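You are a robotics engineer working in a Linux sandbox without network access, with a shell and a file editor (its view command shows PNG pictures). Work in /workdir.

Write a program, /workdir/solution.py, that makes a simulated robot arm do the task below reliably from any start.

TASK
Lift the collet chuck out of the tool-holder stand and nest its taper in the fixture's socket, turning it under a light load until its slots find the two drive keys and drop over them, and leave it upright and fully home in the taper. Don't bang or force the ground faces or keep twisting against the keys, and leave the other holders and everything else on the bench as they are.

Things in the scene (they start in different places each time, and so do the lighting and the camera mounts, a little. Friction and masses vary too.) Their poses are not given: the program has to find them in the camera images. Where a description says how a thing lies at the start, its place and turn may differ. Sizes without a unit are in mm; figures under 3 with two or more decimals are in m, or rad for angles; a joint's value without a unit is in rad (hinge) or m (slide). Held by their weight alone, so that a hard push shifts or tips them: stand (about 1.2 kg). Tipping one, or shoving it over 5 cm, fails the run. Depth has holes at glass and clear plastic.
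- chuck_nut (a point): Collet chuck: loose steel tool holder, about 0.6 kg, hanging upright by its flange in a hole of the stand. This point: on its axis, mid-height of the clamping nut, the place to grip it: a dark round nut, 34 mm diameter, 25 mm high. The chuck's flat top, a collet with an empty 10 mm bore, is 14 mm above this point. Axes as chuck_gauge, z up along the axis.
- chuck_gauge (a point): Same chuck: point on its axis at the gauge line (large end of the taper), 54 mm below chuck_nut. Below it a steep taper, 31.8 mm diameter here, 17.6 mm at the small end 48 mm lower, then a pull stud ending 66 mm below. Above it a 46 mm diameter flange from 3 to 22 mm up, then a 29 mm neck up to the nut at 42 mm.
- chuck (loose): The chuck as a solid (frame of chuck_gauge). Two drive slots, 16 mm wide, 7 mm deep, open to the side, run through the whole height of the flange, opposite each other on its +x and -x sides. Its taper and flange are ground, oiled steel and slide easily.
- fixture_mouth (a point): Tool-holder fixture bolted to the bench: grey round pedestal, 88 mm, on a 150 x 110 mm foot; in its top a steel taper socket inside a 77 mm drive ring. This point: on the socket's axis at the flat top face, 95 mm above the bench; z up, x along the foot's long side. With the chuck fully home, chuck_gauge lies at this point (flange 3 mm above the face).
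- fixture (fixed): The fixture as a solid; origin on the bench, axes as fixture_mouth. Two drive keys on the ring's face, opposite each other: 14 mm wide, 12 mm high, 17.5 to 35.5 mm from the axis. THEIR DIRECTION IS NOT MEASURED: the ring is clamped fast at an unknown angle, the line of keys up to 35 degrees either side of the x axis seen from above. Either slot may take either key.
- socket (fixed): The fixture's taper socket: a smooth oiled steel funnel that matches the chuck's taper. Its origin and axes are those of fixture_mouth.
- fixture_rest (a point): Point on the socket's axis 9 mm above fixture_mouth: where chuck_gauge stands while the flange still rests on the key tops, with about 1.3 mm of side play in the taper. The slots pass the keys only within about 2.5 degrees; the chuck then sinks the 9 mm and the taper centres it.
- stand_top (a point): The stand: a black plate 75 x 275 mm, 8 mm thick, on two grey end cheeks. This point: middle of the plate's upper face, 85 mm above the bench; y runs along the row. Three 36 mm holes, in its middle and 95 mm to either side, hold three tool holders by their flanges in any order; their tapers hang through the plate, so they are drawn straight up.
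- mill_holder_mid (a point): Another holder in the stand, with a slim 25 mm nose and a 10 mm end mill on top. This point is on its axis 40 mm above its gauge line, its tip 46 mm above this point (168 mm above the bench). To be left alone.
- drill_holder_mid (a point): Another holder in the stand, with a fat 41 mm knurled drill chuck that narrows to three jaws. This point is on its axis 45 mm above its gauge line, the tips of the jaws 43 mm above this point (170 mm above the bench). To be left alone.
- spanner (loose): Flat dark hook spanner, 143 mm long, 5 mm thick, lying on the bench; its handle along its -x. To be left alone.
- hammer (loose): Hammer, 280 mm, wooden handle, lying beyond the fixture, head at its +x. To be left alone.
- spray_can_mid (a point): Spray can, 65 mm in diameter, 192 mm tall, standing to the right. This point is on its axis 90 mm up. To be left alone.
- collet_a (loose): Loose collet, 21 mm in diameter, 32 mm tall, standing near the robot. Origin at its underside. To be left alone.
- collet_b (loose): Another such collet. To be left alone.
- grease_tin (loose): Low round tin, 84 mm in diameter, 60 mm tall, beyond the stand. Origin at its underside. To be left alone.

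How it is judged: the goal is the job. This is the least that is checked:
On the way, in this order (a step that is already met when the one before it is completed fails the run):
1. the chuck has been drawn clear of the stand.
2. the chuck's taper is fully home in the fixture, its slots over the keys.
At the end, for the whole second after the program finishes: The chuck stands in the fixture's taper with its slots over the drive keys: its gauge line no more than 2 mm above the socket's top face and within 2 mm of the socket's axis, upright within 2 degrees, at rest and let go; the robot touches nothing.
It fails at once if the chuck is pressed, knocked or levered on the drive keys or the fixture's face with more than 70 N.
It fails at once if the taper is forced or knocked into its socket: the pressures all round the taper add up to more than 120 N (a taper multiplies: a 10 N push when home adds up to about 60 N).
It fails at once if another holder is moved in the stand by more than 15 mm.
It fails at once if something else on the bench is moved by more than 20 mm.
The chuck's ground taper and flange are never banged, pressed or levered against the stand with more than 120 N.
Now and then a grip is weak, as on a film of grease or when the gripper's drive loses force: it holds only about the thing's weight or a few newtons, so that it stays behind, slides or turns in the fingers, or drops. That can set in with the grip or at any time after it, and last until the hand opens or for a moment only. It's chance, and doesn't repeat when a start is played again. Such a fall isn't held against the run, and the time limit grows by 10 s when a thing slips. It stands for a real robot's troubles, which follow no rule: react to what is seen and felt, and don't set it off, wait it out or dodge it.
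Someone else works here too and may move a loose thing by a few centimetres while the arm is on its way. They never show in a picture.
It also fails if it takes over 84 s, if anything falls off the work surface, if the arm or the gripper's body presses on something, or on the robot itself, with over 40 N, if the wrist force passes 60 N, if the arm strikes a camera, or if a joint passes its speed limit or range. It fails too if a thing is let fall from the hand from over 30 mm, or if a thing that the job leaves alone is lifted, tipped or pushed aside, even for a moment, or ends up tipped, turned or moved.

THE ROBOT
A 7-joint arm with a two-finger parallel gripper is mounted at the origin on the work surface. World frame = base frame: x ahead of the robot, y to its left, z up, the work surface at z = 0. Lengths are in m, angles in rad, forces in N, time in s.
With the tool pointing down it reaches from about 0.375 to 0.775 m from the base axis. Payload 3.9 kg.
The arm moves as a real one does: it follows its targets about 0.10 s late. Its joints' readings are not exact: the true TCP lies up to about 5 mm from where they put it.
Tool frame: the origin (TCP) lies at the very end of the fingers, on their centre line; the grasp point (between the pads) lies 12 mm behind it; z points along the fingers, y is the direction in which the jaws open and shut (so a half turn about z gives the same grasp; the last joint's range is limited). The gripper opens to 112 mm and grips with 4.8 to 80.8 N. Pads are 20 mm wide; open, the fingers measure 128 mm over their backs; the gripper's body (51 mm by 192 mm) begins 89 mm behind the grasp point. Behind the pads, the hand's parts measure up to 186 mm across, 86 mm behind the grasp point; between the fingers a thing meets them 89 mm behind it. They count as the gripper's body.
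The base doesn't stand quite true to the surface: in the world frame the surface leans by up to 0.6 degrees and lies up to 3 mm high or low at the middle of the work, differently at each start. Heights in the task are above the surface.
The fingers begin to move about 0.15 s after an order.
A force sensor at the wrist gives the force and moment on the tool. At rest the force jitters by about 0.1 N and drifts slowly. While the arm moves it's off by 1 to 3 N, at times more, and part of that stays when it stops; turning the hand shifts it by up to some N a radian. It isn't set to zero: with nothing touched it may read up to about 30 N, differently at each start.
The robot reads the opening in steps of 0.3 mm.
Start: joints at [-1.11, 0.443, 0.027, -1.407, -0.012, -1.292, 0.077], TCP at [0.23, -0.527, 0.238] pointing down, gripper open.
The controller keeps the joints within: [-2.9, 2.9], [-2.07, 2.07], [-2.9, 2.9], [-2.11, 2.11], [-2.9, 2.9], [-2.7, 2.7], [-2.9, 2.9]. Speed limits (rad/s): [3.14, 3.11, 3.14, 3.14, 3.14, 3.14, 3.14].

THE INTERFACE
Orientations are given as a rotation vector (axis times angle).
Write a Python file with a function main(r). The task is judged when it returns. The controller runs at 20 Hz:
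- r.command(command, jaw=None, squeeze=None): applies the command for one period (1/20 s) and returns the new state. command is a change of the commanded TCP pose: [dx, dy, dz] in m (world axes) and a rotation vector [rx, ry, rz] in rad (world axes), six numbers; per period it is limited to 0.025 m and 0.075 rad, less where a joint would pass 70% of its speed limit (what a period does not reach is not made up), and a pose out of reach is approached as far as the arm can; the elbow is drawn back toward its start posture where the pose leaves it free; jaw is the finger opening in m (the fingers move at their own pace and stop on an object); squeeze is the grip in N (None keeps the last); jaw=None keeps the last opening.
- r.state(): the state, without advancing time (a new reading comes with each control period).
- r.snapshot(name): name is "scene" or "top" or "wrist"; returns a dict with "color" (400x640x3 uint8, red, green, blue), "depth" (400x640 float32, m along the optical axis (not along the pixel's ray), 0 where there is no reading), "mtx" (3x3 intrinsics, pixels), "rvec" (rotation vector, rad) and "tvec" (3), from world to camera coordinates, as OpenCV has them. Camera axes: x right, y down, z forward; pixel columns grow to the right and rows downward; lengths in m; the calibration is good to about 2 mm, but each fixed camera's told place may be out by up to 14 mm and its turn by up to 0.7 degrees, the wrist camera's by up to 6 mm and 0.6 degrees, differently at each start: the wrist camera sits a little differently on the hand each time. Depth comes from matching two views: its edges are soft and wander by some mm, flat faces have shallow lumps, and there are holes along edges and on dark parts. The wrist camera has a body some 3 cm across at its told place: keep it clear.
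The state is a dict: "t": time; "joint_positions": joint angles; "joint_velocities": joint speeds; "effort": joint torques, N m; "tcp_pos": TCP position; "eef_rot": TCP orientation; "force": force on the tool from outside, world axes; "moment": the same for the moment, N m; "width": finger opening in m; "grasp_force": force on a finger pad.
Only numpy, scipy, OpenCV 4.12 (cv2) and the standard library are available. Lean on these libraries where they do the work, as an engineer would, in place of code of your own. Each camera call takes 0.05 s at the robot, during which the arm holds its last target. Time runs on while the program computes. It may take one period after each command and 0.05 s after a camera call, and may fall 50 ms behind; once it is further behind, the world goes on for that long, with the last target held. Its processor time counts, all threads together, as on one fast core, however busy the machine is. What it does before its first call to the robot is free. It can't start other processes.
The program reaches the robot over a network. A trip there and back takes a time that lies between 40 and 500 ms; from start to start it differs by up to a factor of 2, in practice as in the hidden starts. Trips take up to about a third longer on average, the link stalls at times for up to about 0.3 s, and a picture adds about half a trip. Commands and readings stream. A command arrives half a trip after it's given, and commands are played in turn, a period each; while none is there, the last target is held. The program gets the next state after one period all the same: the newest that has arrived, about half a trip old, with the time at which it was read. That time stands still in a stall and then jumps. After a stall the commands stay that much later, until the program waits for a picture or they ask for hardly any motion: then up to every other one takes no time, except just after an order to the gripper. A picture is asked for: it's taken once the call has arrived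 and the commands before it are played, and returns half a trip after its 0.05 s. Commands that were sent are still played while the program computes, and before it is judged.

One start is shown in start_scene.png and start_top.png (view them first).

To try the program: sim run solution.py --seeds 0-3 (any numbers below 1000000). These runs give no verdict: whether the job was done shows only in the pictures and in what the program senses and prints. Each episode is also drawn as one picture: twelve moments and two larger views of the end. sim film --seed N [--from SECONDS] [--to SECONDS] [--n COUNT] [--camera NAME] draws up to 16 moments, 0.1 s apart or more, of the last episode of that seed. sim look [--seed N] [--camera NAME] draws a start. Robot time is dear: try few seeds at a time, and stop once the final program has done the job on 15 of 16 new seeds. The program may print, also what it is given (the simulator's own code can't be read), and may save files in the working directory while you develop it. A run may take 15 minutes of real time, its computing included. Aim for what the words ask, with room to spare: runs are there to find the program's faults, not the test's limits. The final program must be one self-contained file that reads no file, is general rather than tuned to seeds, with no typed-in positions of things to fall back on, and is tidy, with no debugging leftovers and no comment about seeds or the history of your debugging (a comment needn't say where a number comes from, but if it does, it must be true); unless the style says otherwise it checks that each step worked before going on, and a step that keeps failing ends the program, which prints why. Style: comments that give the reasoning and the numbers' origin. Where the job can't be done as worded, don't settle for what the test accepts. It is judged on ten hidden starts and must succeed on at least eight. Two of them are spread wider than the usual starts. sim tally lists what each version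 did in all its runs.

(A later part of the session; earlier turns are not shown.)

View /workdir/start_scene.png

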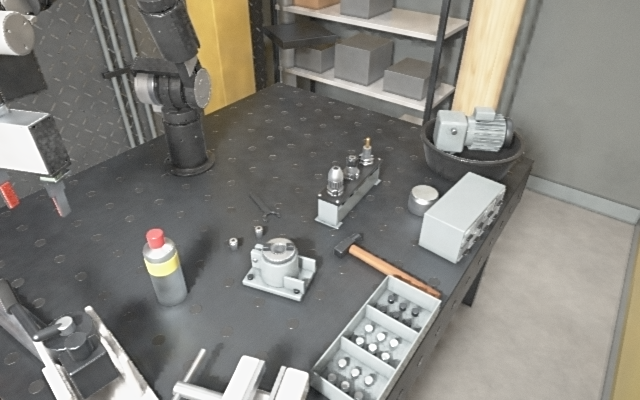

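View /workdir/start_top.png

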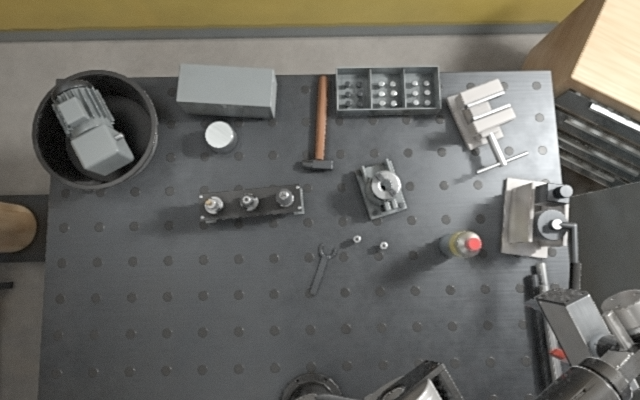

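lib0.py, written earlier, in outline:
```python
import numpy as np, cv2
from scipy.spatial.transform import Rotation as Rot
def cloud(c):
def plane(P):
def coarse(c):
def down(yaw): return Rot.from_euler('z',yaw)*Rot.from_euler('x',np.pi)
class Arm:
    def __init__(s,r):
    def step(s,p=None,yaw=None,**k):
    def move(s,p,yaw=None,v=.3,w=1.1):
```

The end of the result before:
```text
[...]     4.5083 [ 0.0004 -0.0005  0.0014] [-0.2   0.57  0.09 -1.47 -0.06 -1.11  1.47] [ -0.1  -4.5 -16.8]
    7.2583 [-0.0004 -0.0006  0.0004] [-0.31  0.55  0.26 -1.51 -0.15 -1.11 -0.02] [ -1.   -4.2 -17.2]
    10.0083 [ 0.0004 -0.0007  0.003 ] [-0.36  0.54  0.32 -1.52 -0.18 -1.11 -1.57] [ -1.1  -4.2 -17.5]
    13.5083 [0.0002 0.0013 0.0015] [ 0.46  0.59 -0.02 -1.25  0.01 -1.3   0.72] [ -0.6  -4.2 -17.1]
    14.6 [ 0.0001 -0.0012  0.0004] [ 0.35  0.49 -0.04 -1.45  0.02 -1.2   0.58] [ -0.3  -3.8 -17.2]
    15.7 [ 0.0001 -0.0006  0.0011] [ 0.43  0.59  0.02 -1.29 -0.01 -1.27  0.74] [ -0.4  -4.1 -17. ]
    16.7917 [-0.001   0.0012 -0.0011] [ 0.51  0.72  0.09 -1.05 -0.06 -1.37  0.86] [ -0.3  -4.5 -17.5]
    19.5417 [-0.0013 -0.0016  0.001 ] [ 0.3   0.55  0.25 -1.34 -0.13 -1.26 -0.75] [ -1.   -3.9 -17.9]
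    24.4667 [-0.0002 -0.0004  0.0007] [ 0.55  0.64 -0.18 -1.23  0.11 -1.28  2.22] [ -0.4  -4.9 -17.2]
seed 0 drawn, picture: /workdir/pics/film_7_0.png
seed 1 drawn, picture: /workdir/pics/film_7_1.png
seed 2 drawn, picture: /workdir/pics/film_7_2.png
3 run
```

```bash
cd /workdir; cat > v1.py <<'E'
import pickle,glob,numpy as np,cv2
from lib0 import *
fs=sorted(glob.glob('d/c1_*'));print(fs)
o=pickle.load(open(fs[0],'rb'))
def hm(c):
    K=c['mtx'];d=c['depth'];v,u=np.mgrid[:400,:640];Rc=Rot.from_rotvec(c['rvec']).as_matrix()
    P=(np.dstack([(u-K[0,2])/K[0,0]*d,(v-K[1,2])/K[1,1]*d,d])-c['tvec'])@Rc
    z=cv2.applyColorMap(np.clip((P[...,2]-.05)/.13*255,0,255).astype('u1'),cv2.COLORMAP_TURBO);z[d==0]=0;return z
V=o['fv']+o['sv']
cv2.imwrite('v.png',np.vstack([np.hstack([V[i*3+j]['color'][...,::-1] for j in range(3)]) for i in range(3)]))
cv2.imwrite('v2.png',np.vstack([np.hstack([hm(V[i*3+j]) for j in range(3)]) for i in range(3)]))
import matplotlib;matplotlib.use('Agg');import matplotlib.pyplot as plt
L=o['log'];t=[l['t'] for l in L];f,ax=plt.subplots(4,figsize=(16,12))
ax[0].plot(t,[(l['tcp_pos']-l['cp'])*1000 for l in L]);ax[0].set_ylim(-6,6);ax[0].grid()
ax[1].plot(t,[l['force']-L[0]['force'] for l in L]);ax[2].plot(t,[l['moment']-L[0]['moment'] for l in L])
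ax[3].plot(t,[np.degrees((Rot.from_rotvec(l['eef_rot'])*down(l['cyaw']).inv()).as_rotvec()) for l in L]);ax[3].set_ylim(-1,1);ax[3].grid()
plt.savefig('v3.png')
E
python3 v1.py
```

View /workdir/v.png

View /workdir/v2.png

```text
['d/c1_58485.pkl', 'd/c1_58512.pkl', 'd/c1_65935.pkl']
Traceback (most recent call last):
  File "/workdir/v1.py", line 12, in <module>
    import matplotlib;matplotlib.use('Agg');import matplotlib.pyplot as plt
    ^^^^^^^^^^^^^^^^^
ModuleNotFoundError: No module named 'matplotlib'
```

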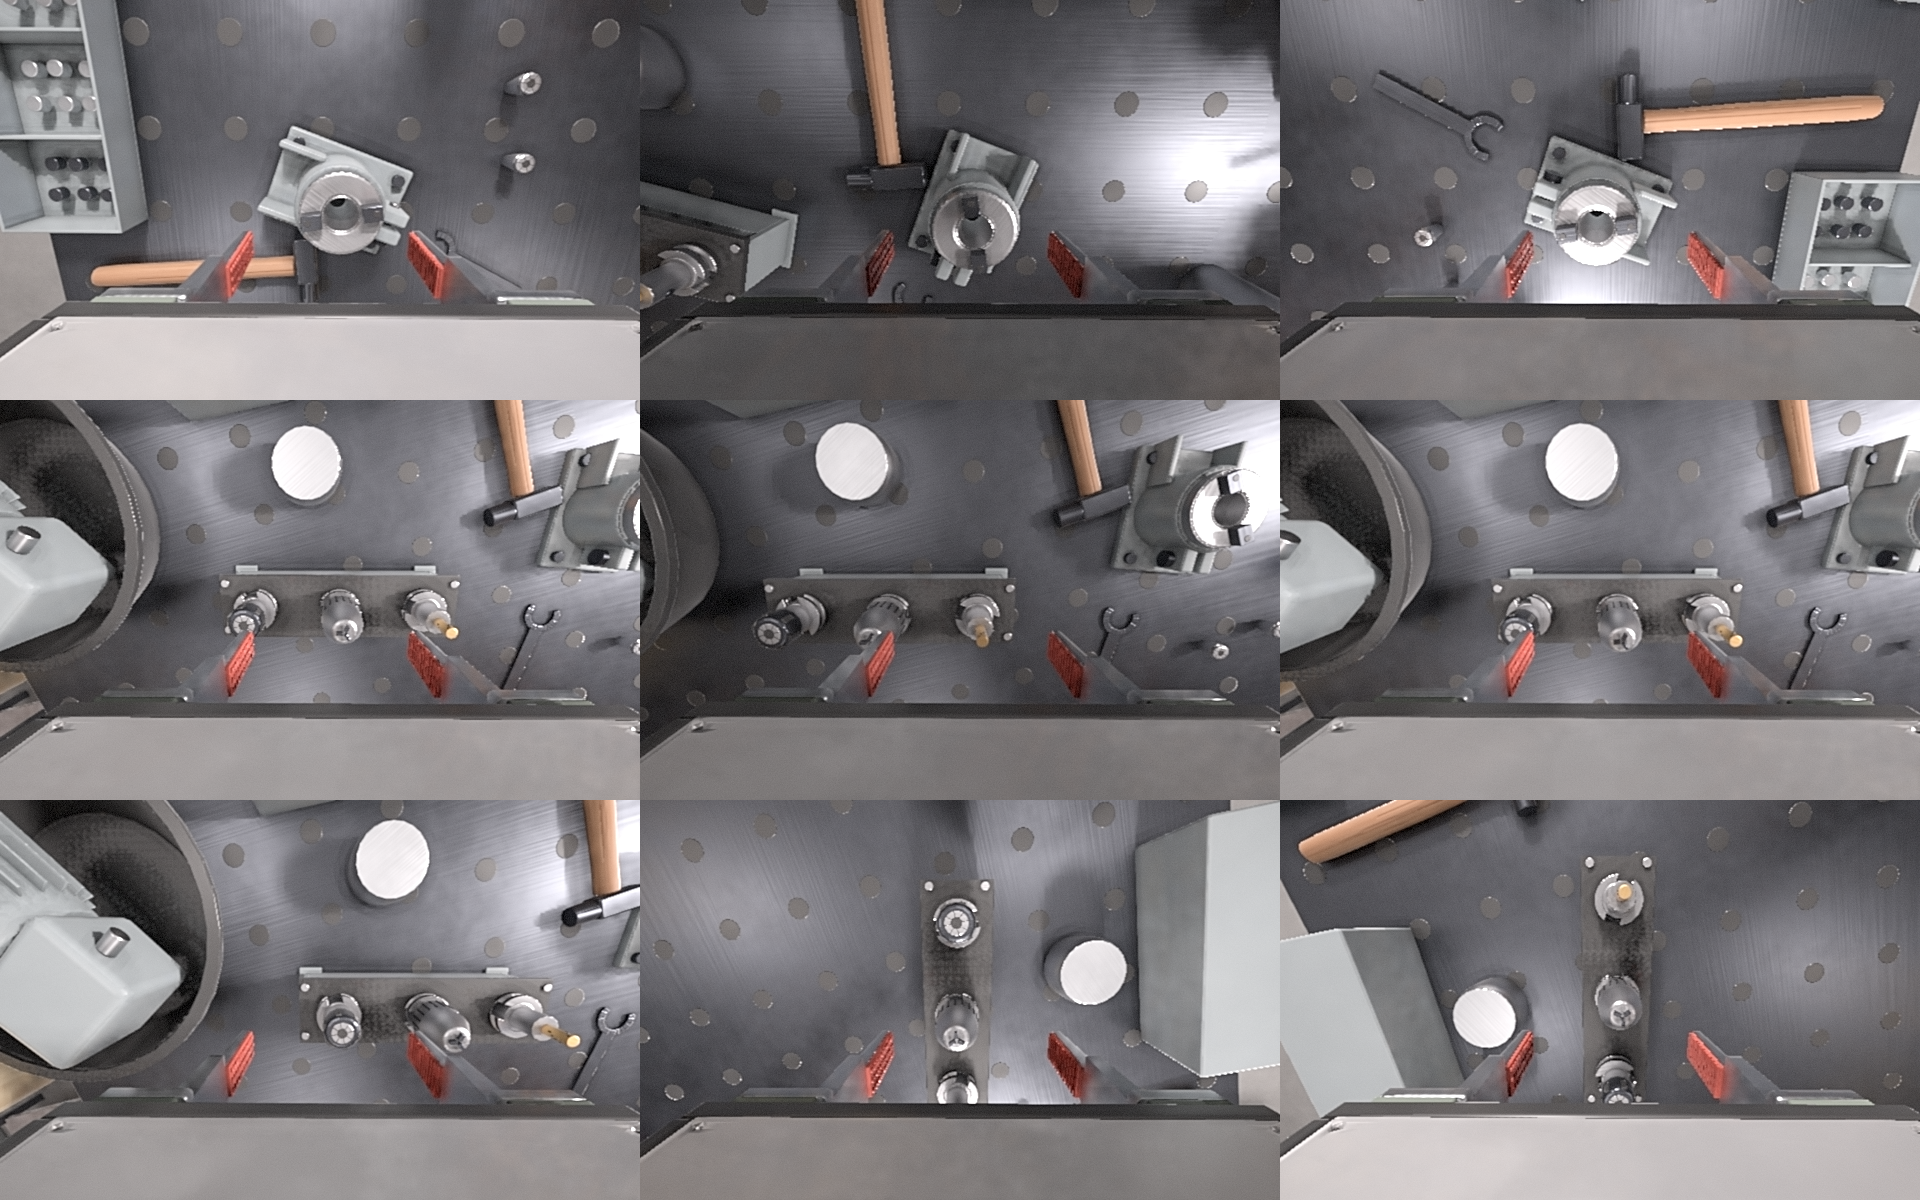

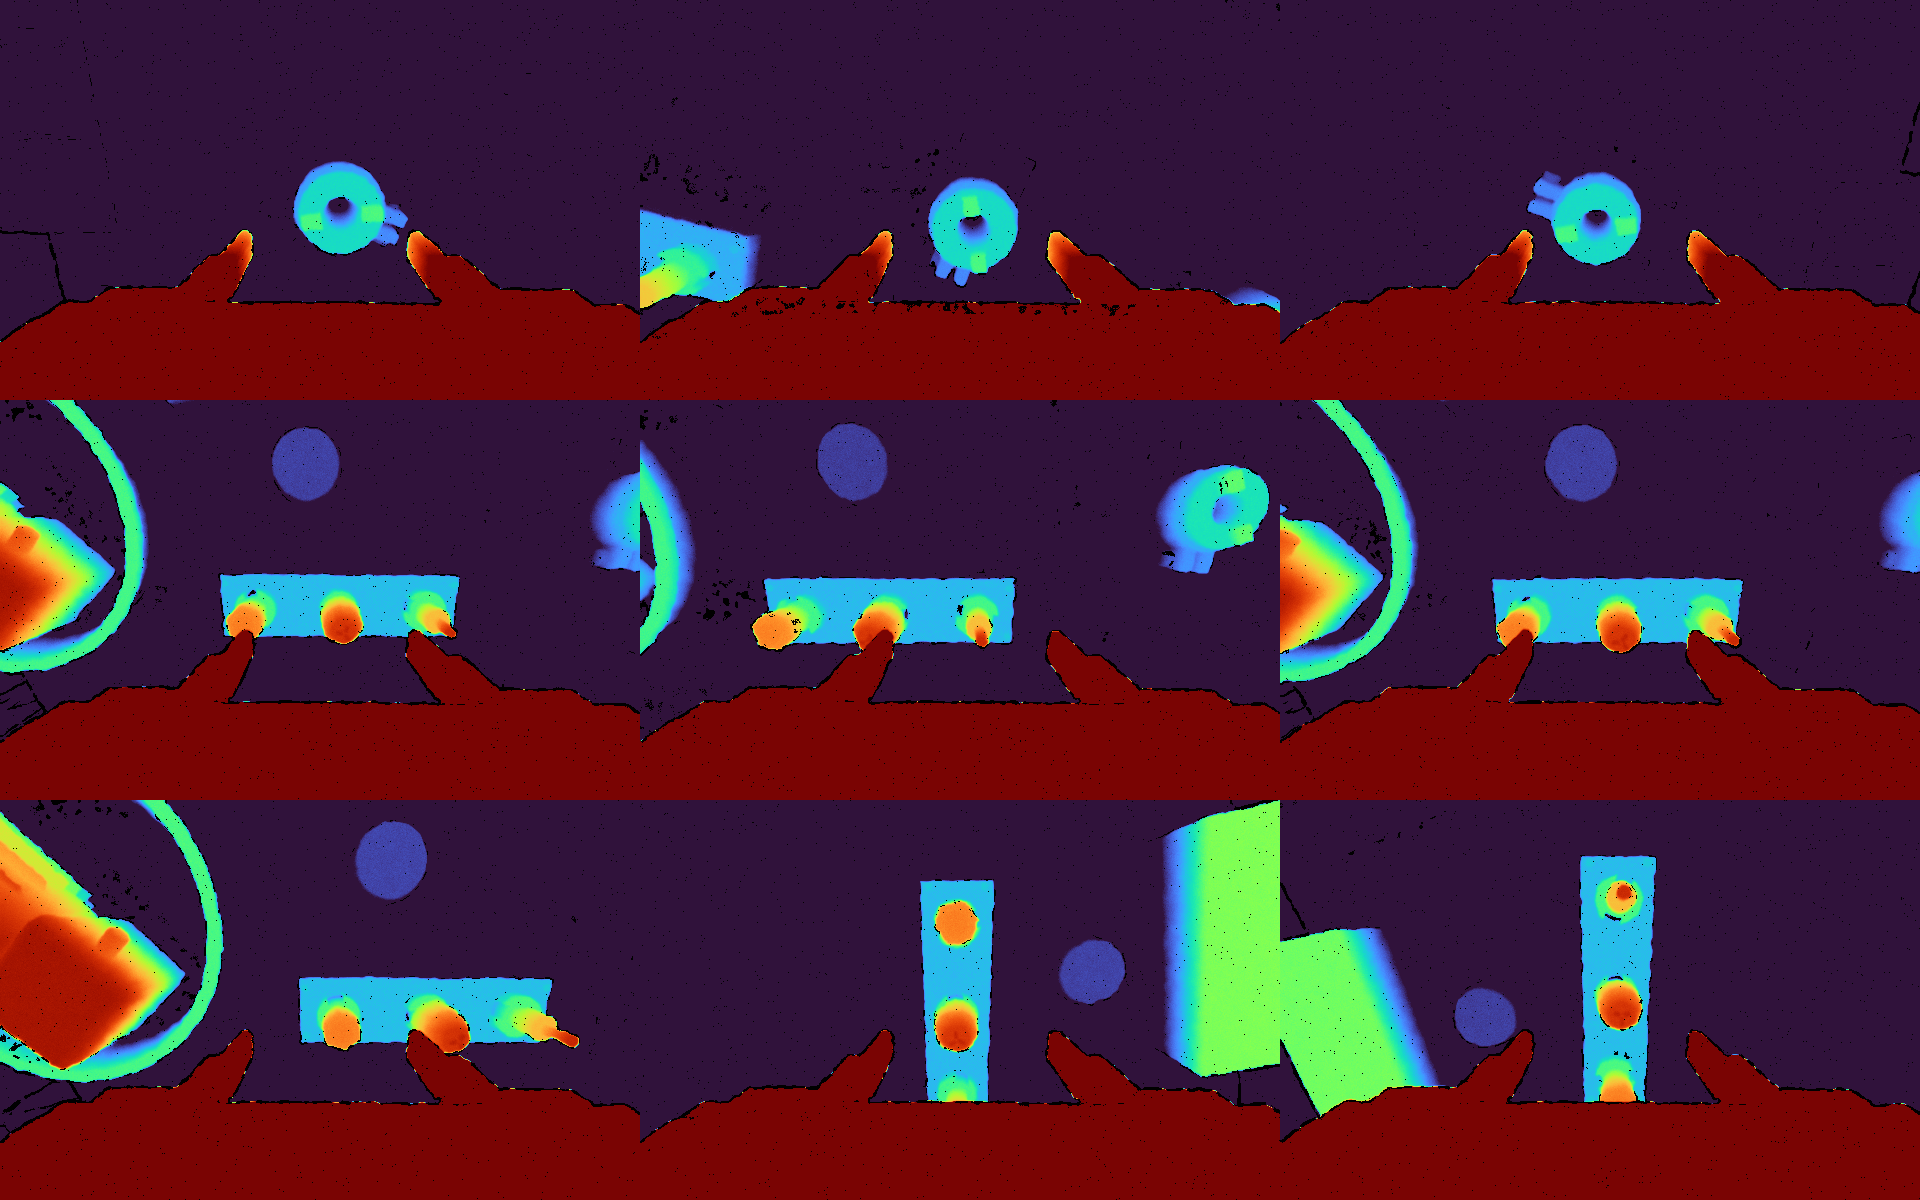

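```bash
cd /workdir; cat > plot.py <<'E'
import numpy as np,cv2
def plot(t,series,fn='p.png',W=1600,H=220):
    t=np.array(t);ims=[]
    for name,y,*lim in series:
        y=np.array(y,float).reshape(len(t),-1);lo,hi=lim if lim else (y.min(),y.max()+1e-9)
        im=np.full((H,W,3),255,'u1');X=lambda a:(50+(a-t[0])/(t[-1]-t[0])*(W-60));Y=lambda a:np.clip(H-10-(a-lo)/(hi-lo)*(H-20),0,H)
        for a in np.linspace(lo,hi,5):cv2.line(im,(50,int(Y(a))),(W,int(Y(a))),(220,)*3);cv2.putText(im,'%.3g'%a,(0,int(Y(a))+4),0,.4,(0,0,0))
        for a in np.arange(np.ceil(t[0]),t[-1],1 if t[-1]-t[0]<45 else 2):cv2.line(im,(int(X(a)),0),(int(X(a)),H),(220,)*3);cv2.putText(im,'%d'%a,(int(X(a)),H-1),0,.4,(0,0,0))
        for j in range(y.shape[1]):cv2.polylines(im,[np.c_[X(t),Y(y[:,j])].astype('i4')],False,[(0,0,255),(0,160,0),(255,0,0),(0,0,0),(200,0,200),(0,180,200),(120,120,120)][j],1,cv2.LINE_AA)
        cv2.putText(im,name,(60,14),0,.5,(0,0,0));ims.append(im)
    cv2.imwrite(fn,np.vstack(ims))
E
cat > v1.py <<'E'
import pickle,glob,numpy as np,cv2
from lib0 import *
from plot import plot
fs=sorted(glob.glob('d/c1_*'))
def world(c):
    K=c['mtx'];d=c['depth'];v,u=np.mgrid[:400,:640];Rc=Rot.from_rotvec(c['rvec']).as_matrix()
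    return (np.dstack([(u-K[0,2])/K[0,0]*d,(v-K[1,2])/K[1,1]*d,d])-c['tvec'])@Rc
def ortho(c,ctr,z,half,n=300):
    g=np.linspace(half,-half,n);X,Y=np.meshgrid(g,g,indexing='ij')
    uv=cv2.projectPoints(np.c_[X.ravel()+ctr[0],Y.ravel()+ctr[1],np.full(n*n,z)],c['rvec'],c['tvec'],c['mtx'],None)[0].reshape(n,n,2).astype('f4')
    col=cv2.remap(c['color'][...,::-1],uv,None,cv2.INTER_CUBIC);h=cv2.remap(world(c)[...,2].astype('f4'),uv,None,cv2.INTER_NEAREST)
    return col,cv2.applyColorMap(np.clip((h-z+.03)/.06*255,0,255).astype('u1'),cv2.COLORMAP_TURBO)
rows=[];r2=[]
for f in fs:
    o=pickle.load(open(f,'rb'))
    rows.append(np.hstack([np.hstack(ortho(c,o['fx'][1],.097,.06)) for c in o['fv']]))
    for c in o['fv']:
        P=cloud(c);m=np.linalg.norm(P[:,:2]-o['fx'][1],axis=1)<.04;k=plane(P[P[:,2]<.03]);print(np.median(P[m&(P[:,2]>.08),2]),k,k@[*o['fx'][1],1])
    S=o['st'][1];ang=o['st'][2]%np.pi;u=np.array([np.cos(ang),np.sin(ang)])
    P=cloud(o['sv'][0]);sc=[((np.linalg.norm(P[:,:2]-S-i*.095*u,axis=1)<.025)&(abs(P[:,2]-.15)<.006)).sum() for i in(-1,0,1)];i=np.argmax(sc)-1;print(sc)
    z=[ortho(c,S+i*.095*u,.105,.05) for c in o['sv']]
    r2.append(np.hstack([a for a,b in z]));r2.append(np.hstack([b for a,b in z]))
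cv2.imwrite('v.png',np.vstack(rows));cv2.imwrite('v2.png',np.vstack(r2))
L=o['log'];t=[l['t'] for l in L]
plot(t,[('err',[(l['tcp_pos']-l['cp'])*1000 for l in L],-6,6),('F',[l['force']-L[0]['force'] for l in L]),('M',[l['moment']-L[0]['moment'] for l in L]),('rot',[np.degrees((Rot.from_rotvec(l['eef_rot'])*down(l['cyaw']).inv()).as_rotvec()) for l in L],-1,1)])
E
python3 v1.py
```

View /workdir/v.png

View /workdir/v2.png

View /workdir/p.png

```text
0.26857773335425705 [-0.00278748  0.00273201 -0.00205914] -0.004050215294129744
0.26703056738790315 [-0.00043481 -0.00051945 -0.00433722] -0.004530677023181993
0.26969851722999577 [ 0.00477297  0.00297102 -0.00682704] -0.004365140586701105
[np.int64(72), np.int64(345), np.int64(530)]
0.2713250189541141 [-6.25662641e-03  5.44465541e-05  1.69368578e-03] -0.0019899645815044933
0.2691020485836149 [-0.01376594 -0.00095312  0.00520243] -0.0026589589598561593
0.27213582521924895 [-0.01158826 -0.00738469  0.00271058] -0.0024136910383067956
[np.int64(464), np.int64(140), np.int64(27)]
0.26970518014637584 [ 0.00835632  0.00401293 -0.00316393] 0.0012883929289945924
0.2675714167167477 [-0.00460817  0.0110708   0.00492248] 0.0007679498107142496
0.2704644737858821 [-0.01003573 -0.00061194  0.00679965] 0.0009142973807260233
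[np.int64(859), np.int64(66), np.int64(169)]
```

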